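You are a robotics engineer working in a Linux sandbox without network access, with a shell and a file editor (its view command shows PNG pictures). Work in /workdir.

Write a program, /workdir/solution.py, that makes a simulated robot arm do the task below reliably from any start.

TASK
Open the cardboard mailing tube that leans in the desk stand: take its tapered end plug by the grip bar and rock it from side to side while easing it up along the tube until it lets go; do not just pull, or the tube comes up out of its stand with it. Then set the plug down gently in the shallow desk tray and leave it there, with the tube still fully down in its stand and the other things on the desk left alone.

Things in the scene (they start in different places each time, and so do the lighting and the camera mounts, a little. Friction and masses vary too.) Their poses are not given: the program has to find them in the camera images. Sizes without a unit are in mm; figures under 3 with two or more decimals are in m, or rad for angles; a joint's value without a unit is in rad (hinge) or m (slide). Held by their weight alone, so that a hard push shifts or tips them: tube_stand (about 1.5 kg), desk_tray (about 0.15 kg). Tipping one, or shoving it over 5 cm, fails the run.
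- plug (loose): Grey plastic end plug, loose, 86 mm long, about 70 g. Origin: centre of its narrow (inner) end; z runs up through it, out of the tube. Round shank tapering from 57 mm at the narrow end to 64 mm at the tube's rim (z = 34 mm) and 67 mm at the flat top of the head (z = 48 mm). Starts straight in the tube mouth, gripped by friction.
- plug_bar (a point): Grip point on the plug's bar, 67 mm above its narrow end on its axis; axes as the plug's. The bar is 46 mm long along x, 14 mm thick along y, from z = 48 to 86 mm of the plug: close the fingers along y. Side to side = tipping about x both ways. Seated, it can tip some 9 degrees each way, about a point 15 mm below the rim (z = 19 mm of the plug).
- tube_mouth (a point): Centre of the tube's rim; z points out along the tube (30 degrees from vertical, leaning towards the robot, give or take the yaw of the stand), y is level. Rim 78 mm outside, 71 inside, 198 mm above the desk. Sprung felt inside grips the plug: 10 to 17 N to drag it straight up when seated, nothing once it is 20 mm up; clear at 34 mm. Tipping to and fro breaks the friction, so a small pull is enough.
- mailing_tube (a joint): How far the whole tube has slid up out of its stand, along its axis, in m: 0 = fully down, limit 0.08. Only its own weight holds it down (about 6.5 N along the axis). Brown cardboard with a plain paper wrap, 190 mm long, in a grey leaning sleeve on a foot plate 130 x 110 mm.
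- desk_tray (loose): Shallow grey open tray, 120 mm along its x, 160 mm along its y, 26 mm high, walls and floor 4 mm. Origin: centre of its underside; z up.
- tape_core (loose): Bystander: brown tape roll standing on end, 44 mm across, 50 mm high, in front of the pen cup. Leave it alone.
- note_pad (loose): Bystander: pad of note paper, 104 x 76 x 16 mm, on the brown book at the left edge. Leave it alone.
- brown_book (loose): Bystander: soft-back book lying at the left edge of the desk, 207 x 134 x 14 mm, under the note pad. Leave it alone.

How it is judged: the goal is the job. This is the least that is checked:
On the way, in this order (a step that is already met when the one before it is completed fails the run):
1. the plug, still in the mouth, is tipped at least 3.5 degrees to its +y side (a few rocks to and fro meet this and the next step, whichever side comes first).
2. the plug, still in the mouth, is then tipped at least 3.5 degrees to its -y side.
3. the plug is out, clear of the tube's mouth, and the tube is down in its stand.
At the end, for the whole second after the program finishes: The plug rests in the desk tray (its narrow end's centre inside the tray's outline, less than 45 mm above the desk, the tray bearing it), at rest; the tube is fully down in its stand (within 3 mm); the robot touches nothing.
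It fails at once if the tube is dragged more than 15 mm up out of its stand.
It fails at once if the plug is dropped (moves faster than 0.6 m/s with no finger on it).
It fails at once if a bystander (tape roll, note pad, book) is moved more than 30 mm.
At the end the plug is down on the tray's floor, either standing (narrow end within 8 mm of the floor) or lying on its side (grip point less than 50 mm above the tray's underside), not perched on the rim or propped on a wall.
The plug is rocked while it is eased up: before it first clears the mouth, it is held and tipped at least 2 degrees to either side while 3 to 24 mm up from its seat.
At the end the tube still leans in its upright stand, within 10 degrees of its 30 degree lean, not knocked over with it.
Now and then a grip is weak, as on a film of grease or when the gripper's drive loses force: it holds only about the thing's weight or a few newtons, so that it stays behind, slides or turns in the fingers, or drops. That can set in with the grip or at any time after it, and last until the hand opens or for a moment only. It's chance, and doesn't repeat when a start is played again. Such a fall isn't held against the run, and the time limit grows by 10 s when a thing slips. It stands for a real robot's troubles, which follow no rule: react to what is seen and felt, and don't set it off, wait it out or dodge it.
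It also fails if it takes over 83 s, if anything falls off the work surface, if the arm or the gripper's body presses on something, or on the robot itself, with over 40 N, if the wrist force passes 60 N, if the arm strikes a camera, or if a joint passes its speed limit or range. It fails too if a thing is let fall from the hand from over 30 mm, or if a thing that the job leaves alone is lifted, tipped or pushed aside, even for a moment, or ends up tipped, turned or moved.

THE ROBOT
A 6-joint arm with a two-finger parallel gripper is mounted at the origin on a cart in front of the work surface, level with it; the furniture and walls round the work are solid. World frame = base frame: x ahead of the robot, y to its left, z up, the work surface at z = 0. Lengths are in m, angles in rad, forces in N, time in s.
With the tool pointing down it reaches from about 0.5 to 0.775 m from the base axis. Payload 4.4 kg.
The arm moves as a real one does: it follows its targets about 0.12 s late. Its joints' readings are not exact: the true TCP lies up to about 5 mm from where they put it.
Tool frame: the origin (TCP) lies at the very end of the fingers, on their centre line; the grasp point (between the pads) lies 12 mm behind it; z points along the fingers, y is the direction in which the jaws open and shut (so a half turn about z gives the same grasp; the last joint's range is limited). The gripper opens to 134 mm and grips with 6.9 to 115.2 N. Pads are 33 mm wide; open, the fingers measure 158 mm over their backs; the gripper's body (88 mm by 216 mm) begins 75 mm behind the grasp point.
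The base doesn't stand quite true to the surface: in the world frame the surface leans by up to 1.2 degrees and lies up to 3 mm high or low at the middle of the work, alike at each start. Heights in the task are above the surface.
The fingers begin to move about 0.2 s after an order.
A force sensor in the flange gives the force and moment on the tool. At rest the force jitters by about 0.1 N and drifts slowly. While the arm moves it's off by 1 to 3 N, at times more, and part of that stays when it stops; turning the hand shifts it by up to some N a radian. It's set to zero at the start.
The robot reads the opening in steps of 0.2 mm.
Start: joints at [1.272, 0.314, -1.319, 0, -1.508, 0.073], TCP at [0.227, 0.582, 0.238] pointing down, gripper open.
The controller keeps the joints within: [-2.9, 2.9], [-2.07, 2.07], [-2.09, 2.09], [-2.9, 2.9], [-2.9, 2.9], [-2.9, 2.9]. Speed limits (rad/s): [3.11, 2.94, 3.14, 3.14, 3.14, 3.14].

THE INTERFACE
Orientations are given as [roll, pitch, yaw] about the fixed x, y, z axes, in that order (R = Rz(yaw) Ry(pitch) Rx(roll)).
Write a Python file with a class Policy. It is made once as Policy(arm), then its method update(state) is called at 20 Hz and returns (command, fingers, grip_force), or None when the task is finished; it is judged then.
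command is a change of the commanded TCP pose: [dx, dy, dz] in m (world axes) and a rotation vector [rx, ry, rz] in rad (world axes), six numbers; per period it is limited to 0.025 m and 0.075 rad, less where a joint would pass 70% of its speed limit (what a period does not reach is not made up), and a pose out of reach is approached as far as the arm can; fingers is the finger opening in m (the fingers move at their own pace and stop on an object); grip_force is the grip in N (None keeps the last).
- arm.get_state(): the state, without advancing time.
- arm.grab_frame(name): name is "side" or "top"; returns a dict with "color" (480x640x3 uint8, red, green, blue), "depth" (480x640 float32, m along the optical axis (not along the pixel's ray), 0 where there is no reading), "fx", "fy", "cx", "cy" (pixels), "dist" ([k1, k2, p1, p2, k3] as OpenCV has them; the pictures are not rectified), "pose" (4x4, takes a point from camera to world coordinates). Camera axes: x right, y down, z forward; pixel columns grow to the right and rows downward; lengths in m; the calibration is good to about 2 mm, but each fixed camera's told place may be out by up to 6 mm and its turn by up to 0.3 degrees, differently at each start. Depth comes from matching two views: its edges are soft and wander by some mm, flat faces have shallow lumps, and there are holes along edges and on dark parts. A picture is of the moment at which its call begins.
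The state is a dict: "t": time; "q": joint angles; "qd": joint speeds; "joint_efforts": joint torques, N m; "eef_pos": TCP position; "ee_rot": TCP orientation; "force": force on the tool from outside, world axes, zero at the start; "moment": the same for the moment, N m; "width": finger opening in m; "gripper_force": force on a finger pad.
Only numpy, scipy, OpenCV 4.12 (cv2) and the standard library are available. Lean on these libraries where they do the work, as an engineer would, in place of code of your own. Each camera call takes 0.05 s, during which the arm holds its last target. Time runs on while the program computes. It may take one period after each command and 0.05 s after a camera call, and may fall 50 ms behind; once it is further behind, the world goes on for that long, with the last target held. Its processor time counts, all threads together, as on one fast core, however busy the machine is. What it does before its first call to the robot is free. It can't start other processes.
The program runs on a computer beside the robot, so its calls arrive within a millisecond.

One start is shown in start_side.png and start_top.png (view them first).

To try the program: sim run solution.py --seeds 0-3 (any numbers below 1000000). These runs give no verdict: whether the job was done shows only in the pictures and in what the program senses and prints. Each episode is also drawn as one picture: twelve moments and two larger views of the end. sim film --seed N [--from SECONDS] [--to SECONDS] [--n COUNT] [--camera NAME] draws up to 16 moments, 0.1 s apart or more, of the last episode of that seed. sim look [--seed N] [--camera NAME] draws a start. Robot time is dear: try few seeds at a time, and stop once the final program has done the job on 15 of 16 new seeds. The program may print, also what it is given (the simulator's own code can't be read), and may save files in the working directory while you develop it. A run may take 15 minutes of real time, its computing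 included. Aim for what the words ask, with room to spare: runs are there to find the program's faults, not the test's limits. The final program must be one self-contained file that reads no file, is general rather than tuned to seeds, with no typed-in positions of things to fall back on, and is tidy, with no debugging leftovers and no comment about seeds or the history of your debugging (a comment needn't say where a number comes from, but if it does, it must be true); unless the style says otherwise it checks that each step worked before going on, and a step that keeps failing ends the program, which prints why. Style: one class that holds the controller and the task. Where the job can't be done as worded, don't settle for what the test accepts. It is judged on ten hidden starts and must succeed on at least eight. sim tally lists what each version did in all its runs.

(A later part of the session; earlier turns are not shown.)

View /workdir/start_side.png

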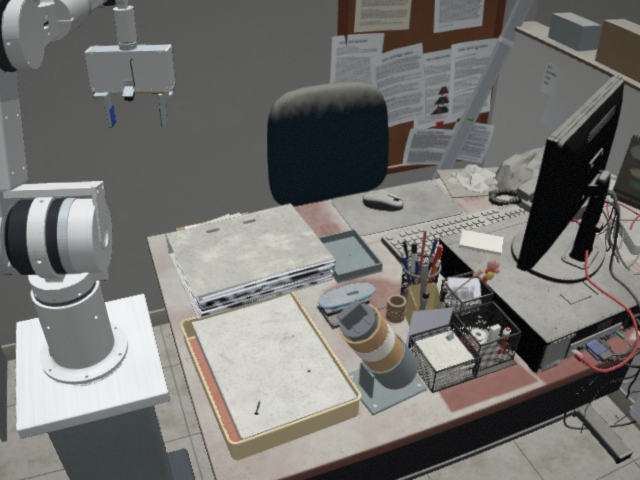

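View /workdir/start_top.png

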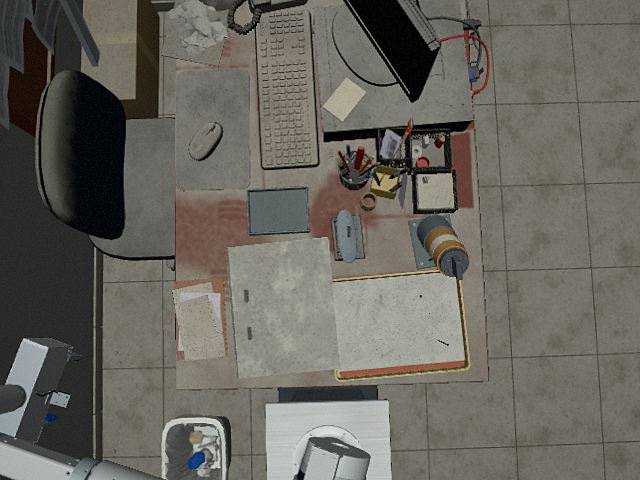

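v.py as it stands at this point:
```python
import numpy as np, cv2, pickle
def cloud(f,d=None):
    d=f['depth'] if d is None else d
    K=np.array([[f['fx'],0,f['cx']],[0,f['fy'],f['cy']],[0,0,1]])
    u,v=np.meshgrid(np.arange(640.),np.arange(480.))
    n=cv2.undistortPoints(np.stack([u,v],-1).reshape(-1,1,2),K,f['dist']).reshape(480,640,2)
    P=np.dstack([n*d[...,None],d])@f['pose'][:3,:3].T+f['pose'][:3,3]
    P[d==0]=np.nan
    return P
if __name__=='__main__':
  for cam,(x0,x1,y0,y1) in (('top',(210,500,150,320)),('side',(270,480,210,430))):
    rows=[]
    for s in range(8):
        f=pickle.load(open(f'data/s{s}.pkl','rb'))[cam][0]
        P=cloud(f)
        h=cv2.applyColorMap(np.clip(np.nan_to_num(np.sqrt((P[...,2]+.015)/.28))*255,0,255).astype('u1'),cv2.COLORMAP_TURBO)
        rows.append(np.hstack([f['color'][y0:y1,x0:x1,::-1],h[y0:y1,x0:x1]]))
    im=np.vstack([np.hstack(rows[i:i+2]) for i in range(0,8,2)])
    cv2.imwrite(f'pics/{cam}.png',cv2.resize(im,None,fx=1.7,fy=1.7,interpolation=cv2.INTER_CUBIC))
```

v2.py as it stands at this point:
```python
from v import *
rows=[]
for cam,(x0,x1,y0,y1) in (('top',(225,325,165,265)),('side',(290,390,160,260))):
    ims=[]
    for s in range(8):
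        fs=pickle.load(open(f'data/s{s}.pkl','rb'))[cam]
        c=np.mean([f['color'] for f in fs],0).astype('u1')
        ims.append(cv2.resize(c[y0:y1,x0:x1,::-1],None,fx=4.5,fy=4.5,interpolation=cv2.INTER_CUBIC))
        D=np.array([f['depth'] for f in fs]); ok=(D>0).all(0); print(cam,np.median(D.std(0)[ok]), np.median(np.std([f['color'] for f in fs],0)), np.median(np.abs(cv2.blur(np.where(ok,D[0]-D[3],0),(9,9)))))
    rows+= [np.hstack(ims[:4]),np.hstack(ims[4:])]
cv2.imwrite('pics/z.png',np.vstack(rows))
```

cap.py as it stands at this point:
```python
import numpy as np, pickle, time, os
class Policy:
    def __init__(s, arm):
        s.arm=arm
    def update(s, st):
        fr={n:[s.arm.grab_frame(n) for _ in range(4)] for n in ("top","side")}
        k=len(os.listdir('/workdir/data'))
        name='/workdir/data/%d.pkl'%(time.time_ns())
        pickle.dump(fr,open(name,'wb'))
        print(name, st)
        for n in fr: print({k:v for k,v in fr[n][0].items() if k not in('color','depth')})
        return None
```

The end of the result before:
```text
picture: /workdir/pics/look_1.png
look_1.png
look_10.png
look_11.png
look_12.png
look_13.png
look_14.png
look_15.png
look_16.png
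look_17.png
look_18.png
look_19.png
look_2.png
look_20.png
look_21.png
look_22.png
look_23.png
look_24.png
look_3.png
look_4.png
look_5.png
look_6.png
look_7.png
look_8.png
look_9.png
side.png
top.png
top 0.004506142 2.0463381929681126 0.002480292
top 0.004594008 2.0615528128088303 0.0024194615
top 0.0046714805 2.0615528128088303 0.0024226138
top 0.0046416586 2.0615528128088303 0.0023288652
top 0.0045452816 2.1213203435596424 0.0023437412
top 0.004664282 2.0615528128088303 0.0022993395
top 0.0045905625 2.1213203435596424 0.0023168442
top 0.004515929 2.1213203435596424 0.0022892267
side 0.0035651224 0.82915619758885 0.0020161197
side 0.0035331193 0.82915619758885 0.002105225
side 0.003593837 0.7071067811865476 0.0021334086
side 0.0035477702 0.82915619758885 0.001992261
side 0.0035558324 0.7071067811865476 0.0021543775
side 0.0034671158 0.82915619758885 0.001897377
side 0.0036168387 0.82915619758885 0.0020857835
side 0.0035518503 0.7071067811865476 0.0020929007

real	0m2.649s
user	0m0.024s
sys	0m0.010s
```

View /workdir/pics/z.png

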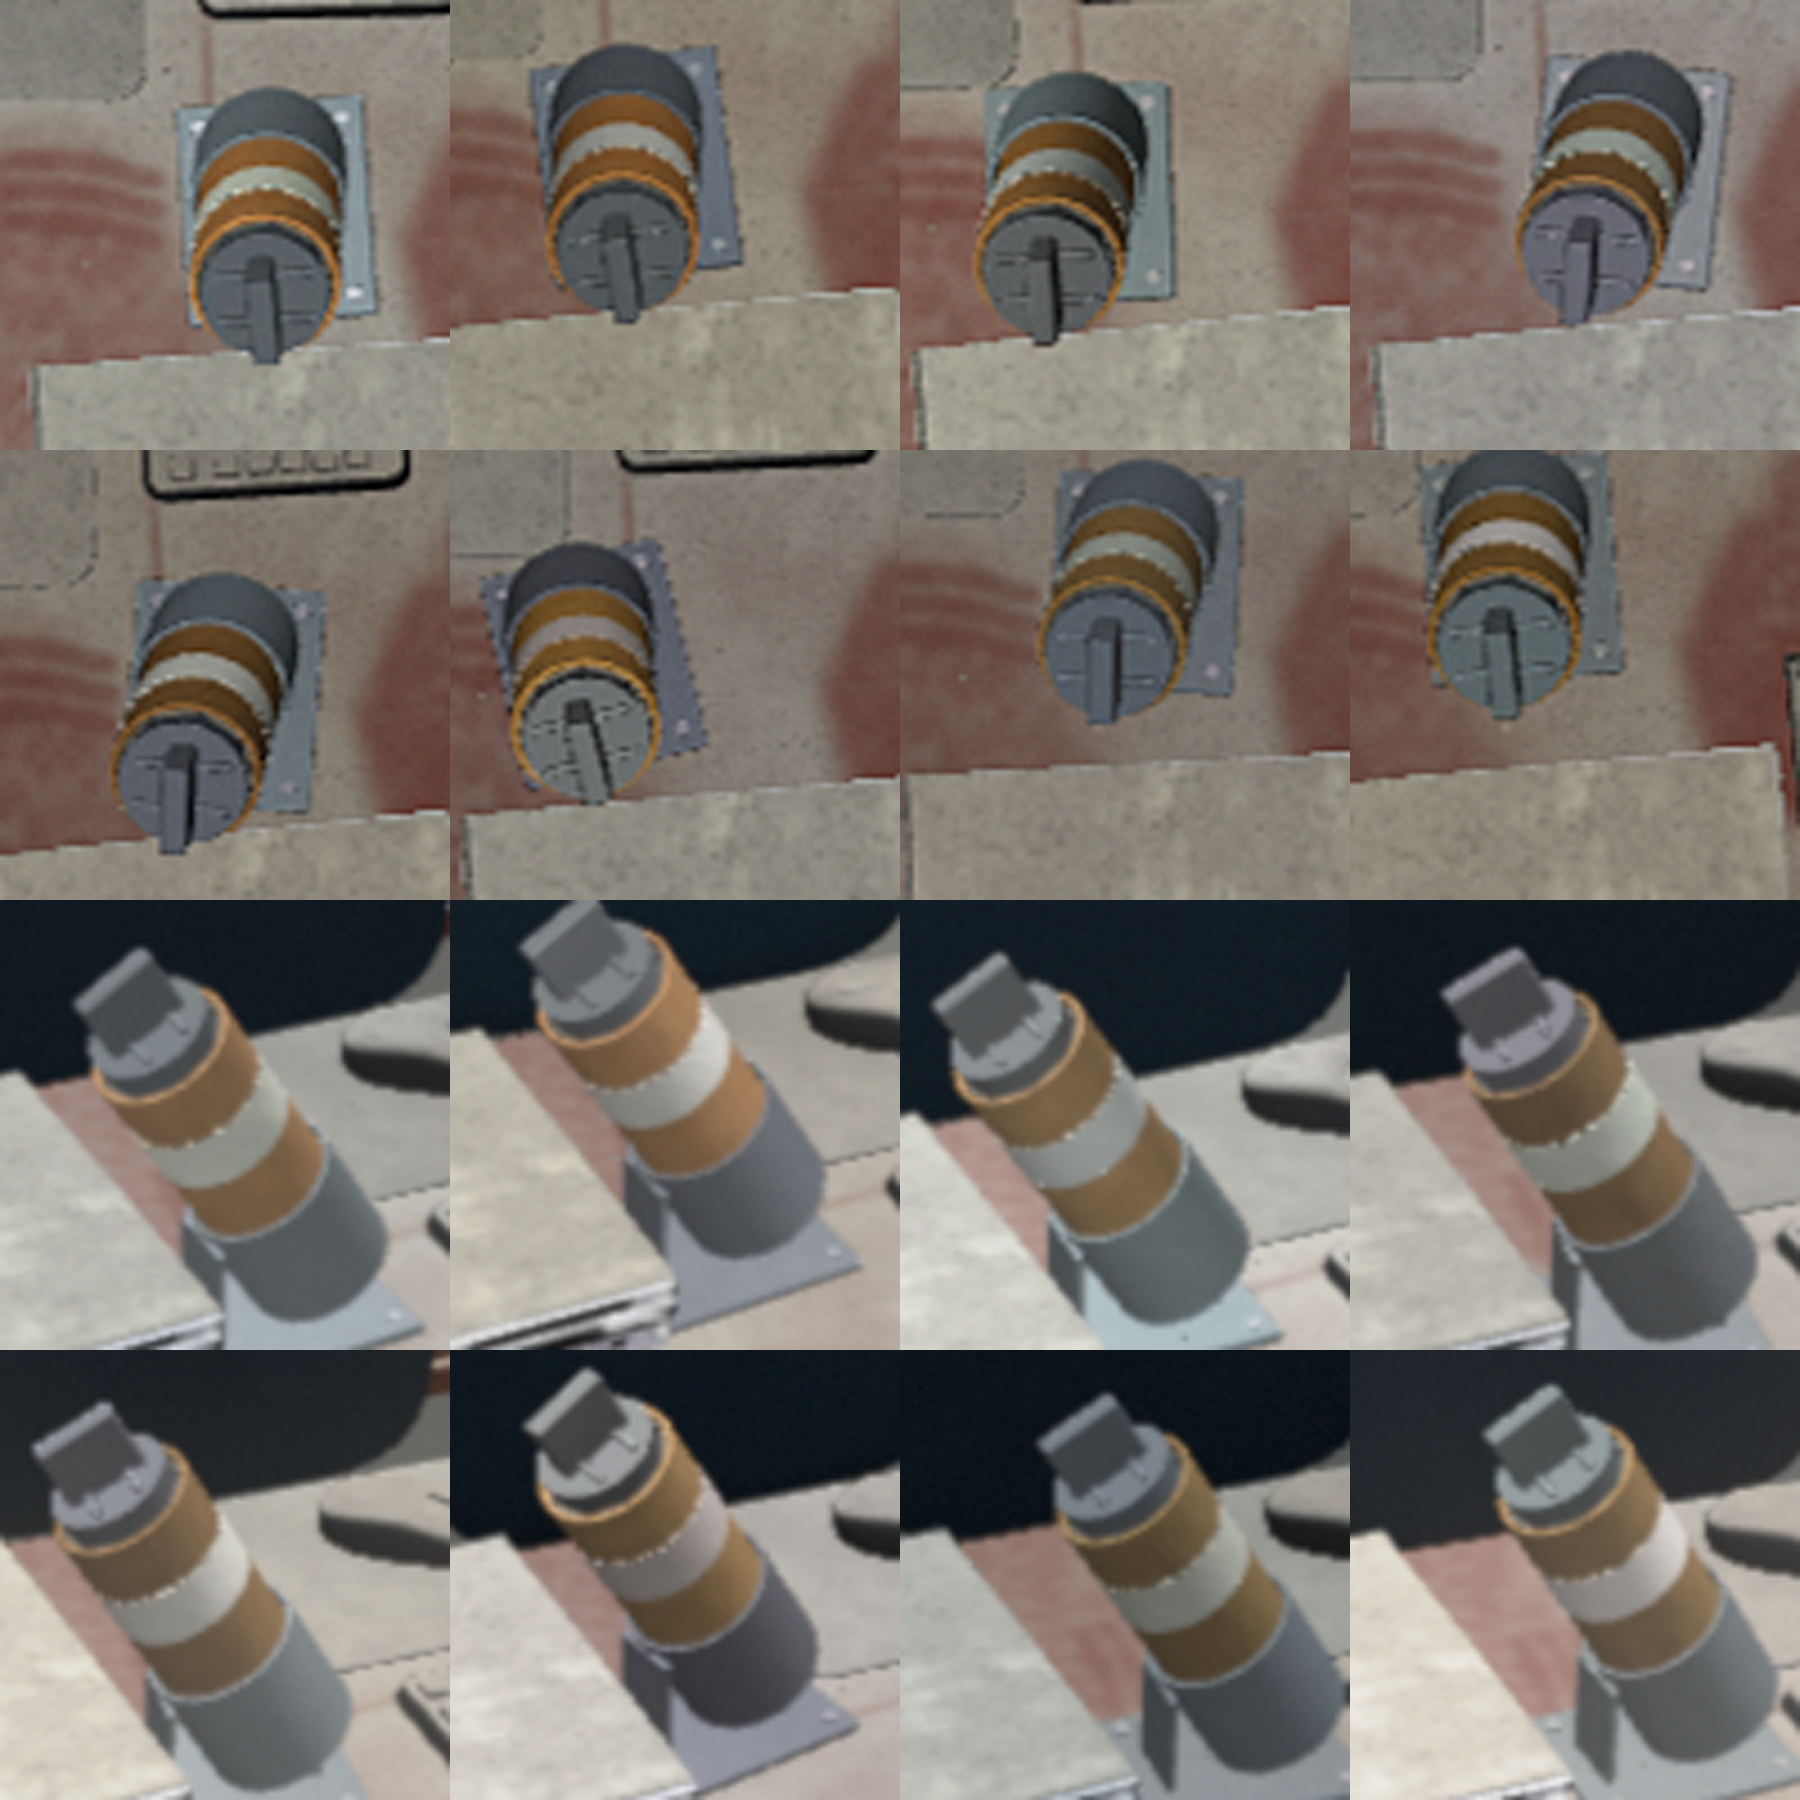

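```bash
cd /workdir; python3 -c "
import cv2,numpy as np
I=[cv2.putText(cv2.imread(f'pics/look_{i}.png')[140:330,190:510].copy(),str(i+7),(5,20),0,.7,(0,255,255),2) for i in range(1,25)]
cv2.imwrite('pics/z.png',np.vstack([np.hstack(I[i:i+6]) for i in range(0,24,6)]))"
```

View /workdir/pics/z.png

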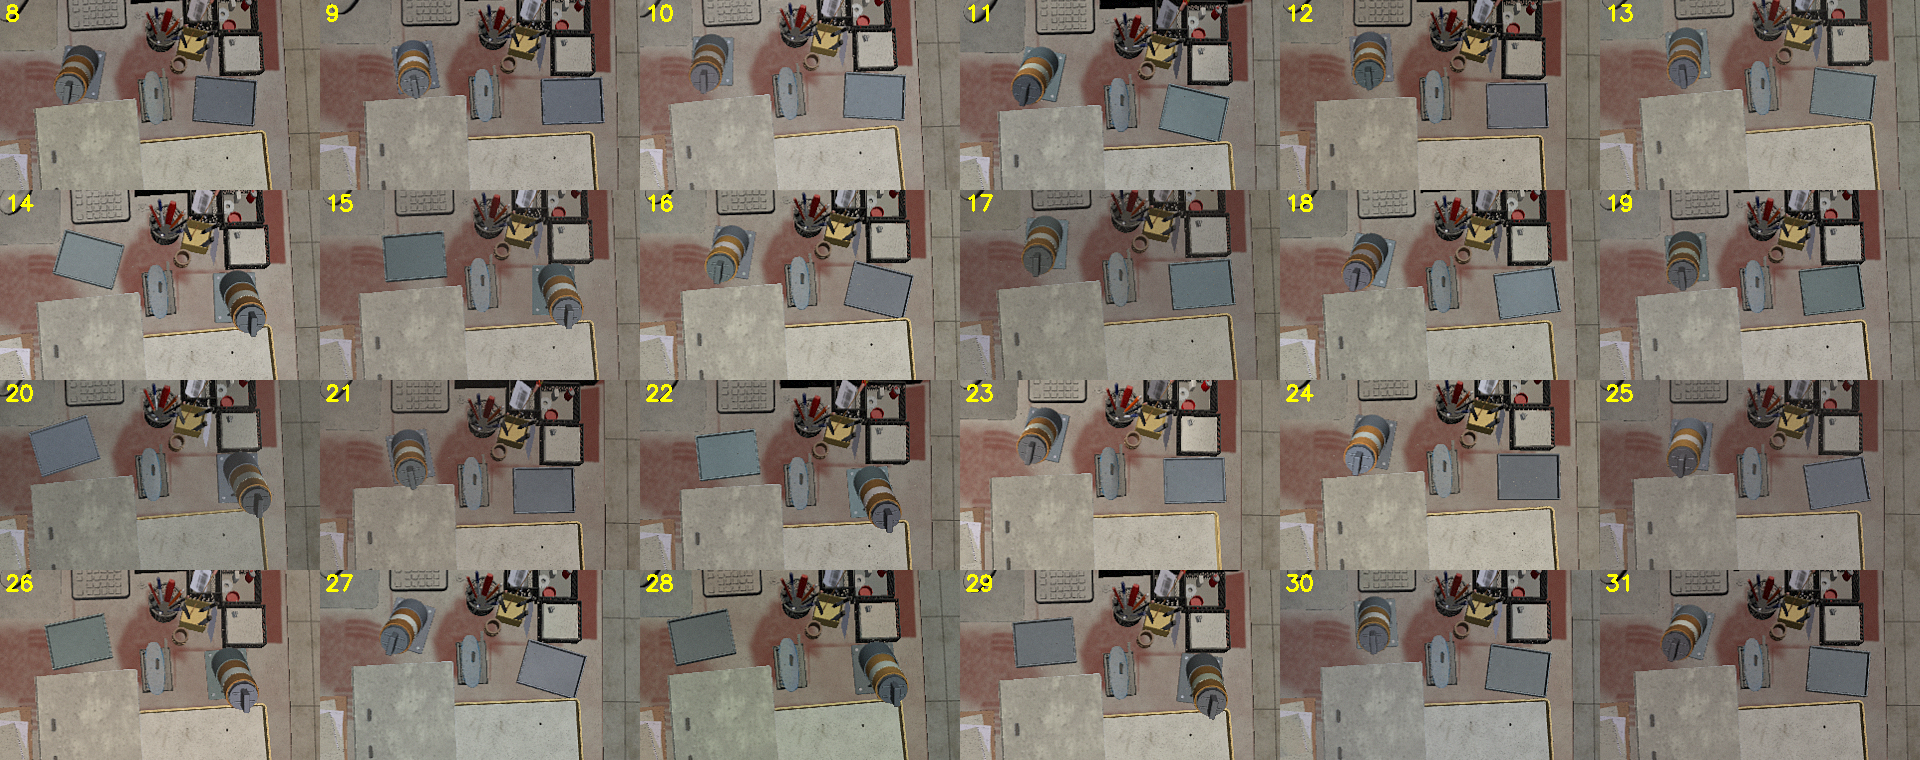

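```bash
cd /workdir; rm pics/look*; sed -i 's/print(name, st)/print(name)/; /for n in fr: print/d; s/range(4)/range(6)/' cap.py
sim run cap.py --seeds 11,14,15,17,20,22,28,29 | awk '/^seed/{s=$2; sub(":","",s)} /pkl/{print "mv",$1,"data/s" s ".pkl"}' | sh; ls data
cat > kin.py <<'E'
import numpy as np, pickle
from scipy.spatial.transform import Rotation as R
class Policy:
    def __init__(s, arm): s.arm=arm; s.L=[]; s.k=0; s.F=[]
    def update(s, st):
        s.L.append(st); s.k+=1; k=s.k
        c=np.zeros(6)
        if k<=20: c[2]=.007
        elif k<=60: c[:]=[.008,-.012,0,0,0,-.03]
        elif k<=80: c[4]=-.025
        elif k<=90: c[3]=.02
        elif k<=100: c[3]=-.02
        elif k==125: s.F={n:s.arm.grab_frame(n) for n in('top','side')}
        elif k>126:
            pickle.dump((s.L,s.F),open('/workdir/kin.pkl','wb'));return None
        return c,0.134 if k<100 else 0.0,40
E
sim run kin.py --seeds 0
```

```text
s0.pkl
s1.pkl
s11.pkl
s14.pkl
s15.pkl
s17.pkl
s2.pkl
s20.pkl
s22.pkl
s28.pkl
s29.pkl
s3.pkl
s4.pkl
s5.pkl
s6.pkl
s7.pkl
seed 0: ran (7.7 s)
  peaks (forces smoothed over 0.04 s; joint_speed as a share of its limit): {'wrist_N': 3.83, 'joint_speed': 0.18}
seed 0 drawn, picture: /workdir/pics/film_17_0.png
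1 run
```

```bash
cd /workdir; cat > fk.py <<'E'
import numpy as np,pickle,itertools,cv2
from scipy.spatial.transform import Rotation as R
np.set_printoptions(precision=4,suppress=True,linewidth=170)
L,F=pickle.load(open('kin.pkl','rb'))
q=np.array([s['q'] for s in L]);p=np.array([s['eef_pos'] for s in L]);Rt=R.from_euler('xyz',[s['ee_rot'] for s in L])
best=[]
for sg in itertools.product([1,-1],repeat=5):
    sg=(1,)+sg; r=R.identity(len(q));Rs=[]
    for i,a in enumerate('zyyzyz'):
        r=r*R.from_euler(a,(sg[i]*q[:,i])[:,None]);Rs.append(r)
    d=r.inv()*Rt; best.append(((d*d[0].inv()).magnitude().max(),sg,Rs,d[0].as_matrix()))
e,sg,Rs,d=min(best,key=lambda b:b[0]);print(e,sg,d)
A=np.stack([Rs[0].apply([0,0,1]),Rs[0].apply([0,1,0]),Rs[1].apply([0,0,1]),Rs[2].apply([0,0,1]),Rs[4].apply([0,0,1])],-1).reshape(-1,5)
x=np.linalg.lstsq(A,p.ravel(),rcond=None)[0];print(x,abs(A@x-p.ravel()).max())
for s in L[::3]: print(round(s['t'],2),s['q'],s['eef_pos'],s['force'],s['moment'],s['width'],s['gripper_force'])
cv2.imwrite('pics/z.png',cv2.resize(np.hstack([F[n]['color'][...,::-1] for n in F]),None,fx=1.5,fy=1.5))
E
python3 fk.py
```

View /workdir/pics/z.png

```text
1.1966624622323207e-15 (1, 1, -1, 1, -1, 1) [[-1. -0.  0.]
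 [ 0. -1.  0.]
 [ 0.  0.  1.]]
[ 0.2977 -0.0446  0.3663  0.5117  0.3726] 0.006575616711667398
0.0 [ 1.2716  0.3147 -1.3197  0.0001 -1.508   0.0726] [0.227  0.5822 0.238 ] [0. 0. 0.] [-0.     -0.0005  0.0003] 0.13351 0.0
0.15 [ 1.2716  0.3148 -1.3113  0.0001 -1.5195  0.0726] [0.2267 0.5814 0.2423] [-0.3253  0.1898 -1.7727] [-0.0309  0.0229  0.0085] 0.13351 0.0
0.3 [ 1.2716  0.3146 -1.2723  0.0001 -1.5576  0.0726] [0.227  0.5823 0.2624] [-0.7167 -0.0213 -0.2784] [0.0038 0.0081 0.0078] 0.13351 0.0
0.45 [ 1.2716  0.3136 -1.2301  0.0001 -1.5989  0.0726] [0.2271 0.5825 0.2847] [ 0.1181  0.0366 -0.0858] [-0.0059  0.0068  0.0035] 0.13351 0.0
0.6 [ 1.2716  0.3136 -1.1854  0.0001 -1.6408  0.0726] [0.2271 0.5825 0.3076] [-0.5843 -0.1827 -0.8125] [-0.0055 -0.0021  0.0096] 0.13351 0.0
0.75 [ 1.2716  0.3144 -1.1372  0.0001 -1.6832  0.0726] [0.227  0.5822 0.3318] [-0.939  -0.2892  0.4765] [-0.0058 -0.0026 -0.0031] 0.13351 0.0
0.9 [ 1.2716  0.3221 -1.0853  0.0001 -1.7264  0.0726] [0.2269 0.582  0.3534] [-0.4189 -0.0719 -0.792 ] [-0.0023  0.0043 -0.0006] 0.13351 0.0
1.05 [ 1.2716  0.3338 -1.0297  0.0001 -1.7703  0.0726] [0.2269 0.5819 0.3741] [-0.3667  0.5412  0.8193] [0.0243 0.0018 0.004 ] 0.13351 0.0
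1.2 [ 1.2437  0.3083 -1.0529  0.0001 -1.7795  0.0925] [0.2393 0.5645 0.3782] [ 0.4002  3.1313 -1.3586] [ 0.1776  0.0517 -0.0003] 0.13351 0.0
1.35 [ 1.1844  0.2392 -1.1325  0.0001 -1.7723  0.122 ] [0.2633 0.5271 0.3797] [-0.0391  0.7702 -1.366 ] [-0.0028 -0.0232 -0.0038] 0.13351 0.0
1.5 [ 1.1204  0.1776 -1.2009  0.0001 -1.7637  0.1484] [0.2877 0.4909 0.3808] [ 0.98    1.3308 -0.2012] [ 0.0171 -0.0344 -0.0091] 0.13351 0.0
1.65 [ 1.0522  0.1265 -1.2574  0.0001 -1.7583  0.1702] [0.3118 0.4549 0.3808] [1.7647 1.0717 0.4378] [ 0.0007 -0.0716 -0.0183] 0.13351 0.0
1.8 [ 0.9796  0.0846 -1.3023  0.0001 -1.7551  0.1876] [0.3358 0.419  0.3809] [ 1.148  -0.0504 -0.4827] [-0.0304 -0.0599 -0.0132] 0.13351 0.0
1.95 [ 0.9029  0.0521 -1.3362  0.0001 -1.7535  0.2009] [0.3599 0.383  0.381 ] [ 3.5239 -0.3177 -0.6535] [-0.023  -0.0866 -0.0207] 0.13351 0.0
2.1 [ 0.8227  0.0293 -1.3595  0.0001 -1.7529  0.2107] [0.3839 0.3471 0.3811] [ 2.116  -0.9847  0.4476] [-0.0511 -0.0879 -0.0249] 0.13351 0.0
2.25 [ 0.7399  0.0166 -1.3722  0.0001 -1.7527  0.218 ] [0.408  0.3111 0.3812] [ 3.0078 -1.3048  0.6354] [-0.0586 -0.0986 -0.025 ] 0.13351 0.0
2.4 [ 0.6557  0.0137 -1.3751  0.0001 -1.7526  0.2239] [0.4319 0.2751 0.3812] [ 3.3993 -1.3677 -0.9448] [-0.0568 -0.1482 -0.0366] 0.13351 0.0
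2.55 [ 0.5712  0.0156 -1.373   0.0001 -1.7526  0.2294] [0.4542 0.238  0.3812] [ 3.2014 -2.3694 -0.501 ] [-0.1137 -0.1248 -0.0358] 0.13351 0.0
2.7 [ 0.4875  0.0321 -1.3551  0.0001 -1.7526  0.2359] [0.478  0.2022 0.3818] [ 3.5054 -1.7123 -1.1581] [-0.1231 -0.1388 -0.0348] 0.13351 0.0
2.85 [ 0.4058  0.0599 -1.3263  0.0001 -1.7526  0.2443] [0.5024 0.1665 0.3819] [ 4.0008 -4.1126  0.3425] [-0.1318 -0.1395 -0.04  ] 0.13351 0.0
3.0 [ 0.3271  0.0972 -1.2866  0.0001 -1.7526  0.2556] [0.5271 0.131  0.382 ] [ 3.3825 -5.353   0.2227] [-0.1608 -0.1398 -0.0438] 0.13351 0.0
3.15 [ 0.2737  0.1153 -1.2734 -0.0034 -1.7312  0.2684] [0.5461 0.105  0.3792] [ 7.0739 -6.1412 -1.3766] [-0.3811 -0.3909 -0.0637] 0.13351 0.0
3.3 [ 0.2791  0.0508 -1.3489 -0.0221 -1.6575  0.2804] [0.5479 0.1015 0.3778] [ 4.2963 -4.3391 -0.0624] [-0.18   -0.0293 -0.0658] 0.13351 0.0
3.45 [ 0.2947 -0.0281 -1.4339 -0.045  -1.5772  0.2949] [0.5475 0.1018 0.3798] [ 3.9748 -4.1113  1.1572] [-0.1631  0.1001 -0.0643] 0.13351 0.0
3.6 [ 0.3115 -0.1034 -1.5188 -0.0707 -1.4968  0.3127] [0.5474 0.1019 0.38  ] [ 3.9595 -4.1614  0.3466] [-0.1619  0.1941 -0.0796] 0.13351 0.0
3.75 [ 0.3295 -0.1774 -1.6032 -0.0995 -1.417   0.3344] [0.5473 0.1018 0.38  ] [ 4.4618 -4.017   0.8619] [-0.1453  0.2954 -0.0864] 0.13351 0.0
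3.9 [ 0.3489 -0.2504 -1.6871 -0.1323 -1.3379  0.3604] [0.5473 0.1017 0.3801] [ 4.5423 -4.7277  1.5173] [-0.1371  0.3927 -0.0992] 0.13351 0.0
4.05 [ 0.3695 -0.3222 -1.7705 -0.1692 -1.26    0.3908] [0.5472 0.1016 0.3801] [ 4.5121 -4.0821  2.1423] [-0.1372  0.4778 -0.113 ] 0.13351 0.0
4.2 [ 0.3586 -0.3639 -1.8089 -0.1499 -1.218   0.3839] [0.5464 0.1026 0.3818] [ 3.9252 -3.8671  3.0613] [-0.1171  0.5637 -0.0776] 0.13351 0.0
4.35 [ 0.3136 -0.3752 -1.8138 -0.0779 -1.2002  0.3469] [0.5472 0.1022 0.3811] [ 3.8078 -5.0283  1.8947] [-0.2616  0.5753 -0.1175] 0.13351 0.0
4.5 [ 0.2649 -0.3845 -1.8176  0.0009 -1.188   0.3044] [0.5473 0.1018 0.3806] [ 4.2019 -4.5769  2.8785] [-0.3219  0.5569 -0.1393] 0.13351 0.0
4.65 [ 0.2408 -0.3891 -1.82    0.0368 -1.1833  0.2867] [0.5474 0.1005 0.3807] [ 3.982  -4.7976  1.6461] [-0.3709  0.6111 -0.1274] 0.13351 0.0
4.8 [ 0.2811 -0.3873 -1.82   -0.0274 -1.1868  0.322 ] [0.5476 0.1013 0.3824] [ 3.6431 -4.7225  2.371 ] [-0.2903  0.5712 -0.1244] 0.13351 0.0
4.95 [ 0.3295 -0.3771 -1.82   -0.1039 -1.2003  0.3627] [0.5464 0.1021 0.3801] [ 4.2358 -4.236   2.4834] [-0.2196  0.5621 -0.1201] 0.13351 0.0
5.1 [ 0.3721 -0.3646 -1.8178 -0.1714 -1.2148  0.3971] [0.5461 0.103  0.379 ] [ 3.4693 -3.9733  2.4348] [-0.1151  0.5492 -0.0889] 0.13351 0.0
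5.25 [ 0.3814 -0.3598 -1.8158 -0.1876 -1.2192  0.4056] [0.5465 0.1028 0.3789] [ 3.4876 -5.3644  2.8961] [-0.1361  0.5584 -0.1109] 0.120238 0.0
5.4 [ 0.3814 -0.358  -1.8146 -0.1903 -1.2202  0.4067] [0.5469 0.102  0.3789] [ 3.6102 -4.0295  2.3402] [-0.1192  0.5553 -0.1045] 0.089112 0.0
5.55 [ 0.3814 -0.3568 -1.8141 -0.1911 -1.2206  0.4069] [0.5471 0.1018 0.3786] [ 3.9223 -4.5277  3.0917] [-0.1274  0.5461 -0.1125] 0.05688 0.0
5.7 [ 0.382  -0.3563 -1.8139 -0.1914 -1.2207  0.407 ] [0.5471 0.102  0.3785] [ 3.504  -4.2775  2.6224] [-0.1333  0.5597 -0.1072] 0.024648 0.0
5.85 [ 0.3826 -0.3561 -1.8138 -0.1916 -1.2208  0.407 ] [0.5471 0.1023 0.3785] [ 3.8985 -4.4728  2.5287] [-0.1296  0.5475 -0.1089] 0.001738 0.0
6.0 [ 0.3827 -0.3561 -1.8137 -0.1917 -1.2209  0.407 ] [0.5471 0.1023 0.3785] [ 4.2926 -4.4181  2.8127] [-0.1369  0.5538 -0.1117] 0.000474 0.0
6.15 [ 0.3828 -0.3561 -1.8137 -0.1917 -1.2209  0.407 ] [0.5471 0.1023 0.3785] [ 4.1951 -4.5835  2.4194] [-0.1229  0.5524 -0.1112] 0.000474 0.0
6.4 [ 0.3828 -0.3561 -1.8137 -0.1918 -1.2209  0.4073] [0.5471 0.1023 0.3785] [ 3.7843 -4.6214  2.4784] [-0.1263  0.5527 -0.1077] 0.000474 0.0
```

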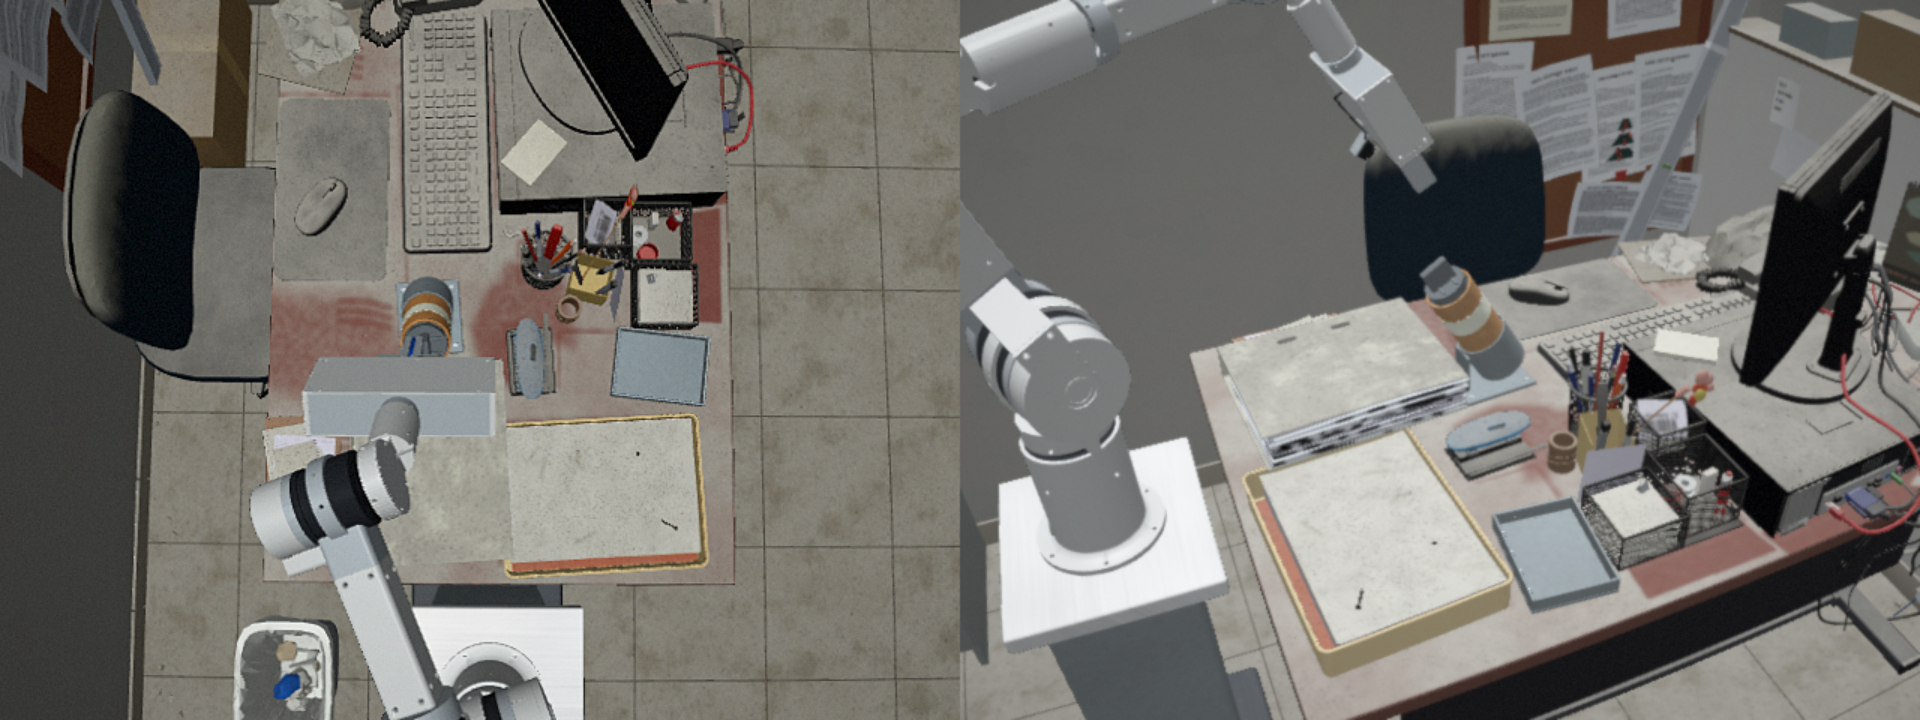

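```bash
cd /workdir; cat > fk2.py <<'E'
exec(open('fk.py').read().split('A=np')[0])
from scipy.optimize import least_squares
def feat(q):
    r=R.identity(len(q));Rs=[]
    for i,a in enumerate('zyyzyz'):
        r=r*R.from_euler(a,(sg[i]*q[:,i])[:,None]);Rs.append(r)
    return np.stack([Rs[0].apply([0,0,1]),Rs[0].apply([0,1,0]),Rs[1].apply([0,0,1]),Rs[2].apply([0,0,1]),Rs[4].apply([0,0,1]),Rs[3].apply([0,1,0]),Rs[2].apply([1,0,0]),Rs[0].apply([1,0,0])],-1),r*R.from_matrix(d)
A=feat(q)[0].reshape(-1,8)
x=np.linalg.lstsq(A,p.ravel(),rcond=None)[0];print(x,abs(A@x-p.ravel()).max())
def ik(P,Rw):
    def f(qq):
        A,r=feat(qq[None]);return np.r_[A[0]@x-P,(r[0]*Rw.inv()).as_rotvec()]
    s=least_squares(f,[0,0,-1.6,0,-1.3,0]);return s.x,round(s.cost,6)
if __name__=='__main__':
  for P in([.56,.15,.227],[.54,.2,.227],[.46,-.3,.227],[.44,-.29,.227]):
    for yaw in(-.3,0,.3):
        Rw=R.from_euler('xyz',[np.pi,-np.pi/6,yaw])
        for b in(0,.06):print(P,yaw,b,*ik(np.array(P)-b*Rw.apply([0,0,1]),Rw))
E
python3 fk2.py
cat > v3.py <<'E'
from v import *
import glob,warnings;warnings.simplefilter('ignore')
S=sorted(int(g[6:-4]) for g in glob.glob('data/s*'))
ims=[]
for s in S:
    fr=pickle.load(open(f'data/s{s}.pkl','rb'))
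    for cam in fr:
        D=np.array([f['depth'] for f in fr[cam]]);D[D==0]=np.nan;P=cloud(fr[cam][0],np.nan_to_num(np.nanmedian(D,0)))
        m=(P[...,2]>.22)&(P[...,0]>.35)&(P[...,0]<.7)&(abs(P[...,1])<.38)
        print(s,cam,m.sum(),P[m].mean(0).round(3),end='  ')
        if s in(0,14):
            H=np.full((250,300),-.02);Q=P[np.isfinite(P[...,0])];i=((1.05-Q[:,0])/.0035).astype(int);j=((.5-Q[:,1])/.0035).astype(int);k=(i>=0)&(i<250)&(j>=0)&(j<300)
            np.maximum.at(H,(i[k],j[k]),Q[k,2]);ims.append(cv2.applyColorMap(np.clip((H+.02)/.3*255,0,255).astype('u1'),cv2.COLORMAP_TURBO))
    print()
cv2.imwrite('pics/h.png',cv2.resize(np.vstack([np.hstack(ims[:2]),np.hstack(ims[2:])]),None,fx=2.5,fy=2.5))
rows=[]
for cam,(x0,x1,y0,y1) in (('top',(385,505,190,310)),('side',(320,440,290,410)),('side',(285,405,195,315)),('top',(220,340,150,270))):
    rows.append(np.hstack([cv2.resize(pickle.load(open(f'data/s{s}.pkl','rb'))[cam][0]['color'][y0:y1,x0:x1,::-1],None,fx=3.2,fy=3.2,interpolation=cv2.INTER_CUBIC) for s in(14,15,20,22,28)]))
cv2.imwrite('pics/z.png',np.vstack(rows))
E
python3 v3.py
```

View /workdir/pics/z.png

View /workdir/pics/h.png

```text
1.1966624622323207e-15 (1, 1, -1, 1, -1, 1) [[-1. -0.  0.]
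 [ 0. -1.  0.]
 [ 0.  0.  1.]]
[ 0.293   0.0087  0.3586  0.5135  0.3634 -0.054   0.     -0.    ] 5.551115123125783e-16
[0.56, 0.15, 0.227] -0.3 0 [ 0.5758 -0.1924 -2.013  -0.4679 -1.0188  1.0633] 0.0
[0.56, 0.15, 0.227] -0.3 0.06 [ 0.632  -0.2766 -1.9801 -0.4557 -1.1483  1.0602] 0.0
[0.56, 0.15, 0.227] 0 0 [ 0.4832 -0.2829 -2.0722 -0.3006 -0.9021  0.6163] 0.0
[0.56, 0.15, 0.227] 0 0.06 [ 0.5204 -0.3891 -2.051  -0.2934 -1.0346  0.6138] 0.0
[0.56, 0.15, 0.227] 0.3 0 [ 0.3582 -0.31   -2.0667 -0.0383 -0.8624  0.0754] 0.0
[0.56, 0.15, 0.227] 0.3 0.06 [ 0.363  -0.4235 -2.0495 -0.0376 -0.9932  0.0751] 0.0
[0.54, 0.2, 0.227] -0.3 0 [ 0.6927 -0.1663 -1.993  -0.4988 -1.0661  1.1827] 0.0
[0.54, 0.2, 0.227] -0.3 0.06 [ 0.7523 -0.242  -1.9544 -0.4859 -1.1944  1.18  ] 0.0
[0.54, 0.2, 0.227] 0 0 [ 0.6111 -0.2724 -2.0701 -0.3646 -0.935   0.7682] 0.0
[0.54, 0.2, 0.227] 0 0.06 [ 0.6565 -0.3729 -2.0453 -0.3557 -1.0681  0.7656] 0.0
[0.54, 0.2, 0.227] 0.3 0 [ 0.494  -0.3216 -2.085  -0.1268 -0.8668  0.2508] 0.0
[0.54, 0.2, 0.227] 0.3 0.06 [ 0.51   -0.4349 -2.0667 -0.1242 -0.9993  0.2499] 0.0
[0.46, -0.3, 0.227] -0.3 0 [-0.5923 -0.3751 -2.0933  0.1812 -0.9264 -0.3646] 0.0
[0.46, -0.3, 0.227] -0.3 0.06 [-0.6172 -0.4803 -2.0662  0.1796 -1.0609 -0.3654] 0.0
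[0.46, -0.3, 0.227] 0 0 [-0.7219 -0.2759 -1.9953  0.3913 -1.048  -0.8546] 0.0
[0.46, -0.3, 0.227] 0 0.06 [-0.7731 -0.3575 -1.9573  0.3876 -1.1779 -0.8566] 0.0
[0.46, -0.3, 0.227] 0.3 0 [-0.8049 -0.1386 -1.8678  0.4989 -1.2042 -1.2376] 0.0
[0.46, -0.3, 0.227] 0.3 0.06 [-0.8652 -0.192  -1.8132  0.4931 -1.3278 -1.2391] 0.0
[0.44, -0.29, 0.227] -0.3 0 [-0.6005 -0.4463 -2.1442  0.1832 -0.9478 -0.3699] 0.0
[0.44, -0.29, 0.227] -0.3 0.06 [-0.6278 -0.5504 -2.1119  0.1829 -1.0869 -0.3722] 0.0
[0.44, -0.29, 0.227] 0 0 [-0.7369 -0.3411 -2.0462  0.3938 -1.0668 -0.864 ] 0.0
[0.44, -0.29, 0.227] 0 0.06 [-0.7919 -0.4207 -2.0034  0.3916 -1.2009 -0.8683] 0.0
[0.44, -0.29, 0.227] 0.3 0 [-0.8223 -0.1983 -1.9202  0.5006 -1.2189 -1.25  ] 0.0
[0.44, -0.29, 0.227] 0.3 0.06 [-0.886  -0.2495 -1.8617  0.4955 -1.3456 -1.2535] 0.0
0 top 441 [0.581 0.101 0.231]  0 side 123 [0.564 0.107 0.227]  
1 top 276 [0.568 0.131 0.231]  1 side 145 [0.566 0.118 0.229]  
2 top 314 [0.583 0.146 0.229]  2 side 187 [0.571 0.147 0.227]  
3 top 210 [0.586 0.102 0.229]  3 side 66 [0.574 0.107 0.225]  
4 top 167 [0.561 0.122 0.229]  4 side 164 [0.561 0.113 0.228]  
5 top 217 [0.574 0.155 0.23 ]  5 side 305 [0.571 0.149 0.231]  
6 top 278 [0.602 0.108 0.229]  6 side 149 [0.597 0.116 0.228]  
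7 top 299 [0.606 0.123 0.23 ]  7 side 113 [0.595 0.128 0.227]  
11 top 151 [0.574 0.151 0.229]  11 side 229 [0.58  0.155 0.228]  
14 top 235 [ 0.482 -0.258  0.23 ]  14 side 129 [ 0.469 -0.272  0.224]  
15 top 316 [ 0.491 -0.253  0.23 ]  15 side 138 [ 0.479 -0.251  0.225]  
17 top 349 [0.599 0.126 0.231]  17 side 133 [0.589 0.117 0.226]  
20 top 110 [ 0.482 -0.307  0.228]  20 side 162 [ 0.479 -0.304  0.226]  
22 top 141 [ 0.474 -0.268  0.228]  22 side 290 [ 0.469 -0.271  0.229]  
28 top 303 [ 0.492 -0.285  0.228]  28 side 214 [ 0.474 -0.299  0.227]  
29 top 70 [ 0.478 -0.267  0.227]  29 side 213 [ 0.478 -0.27   0.227]
```

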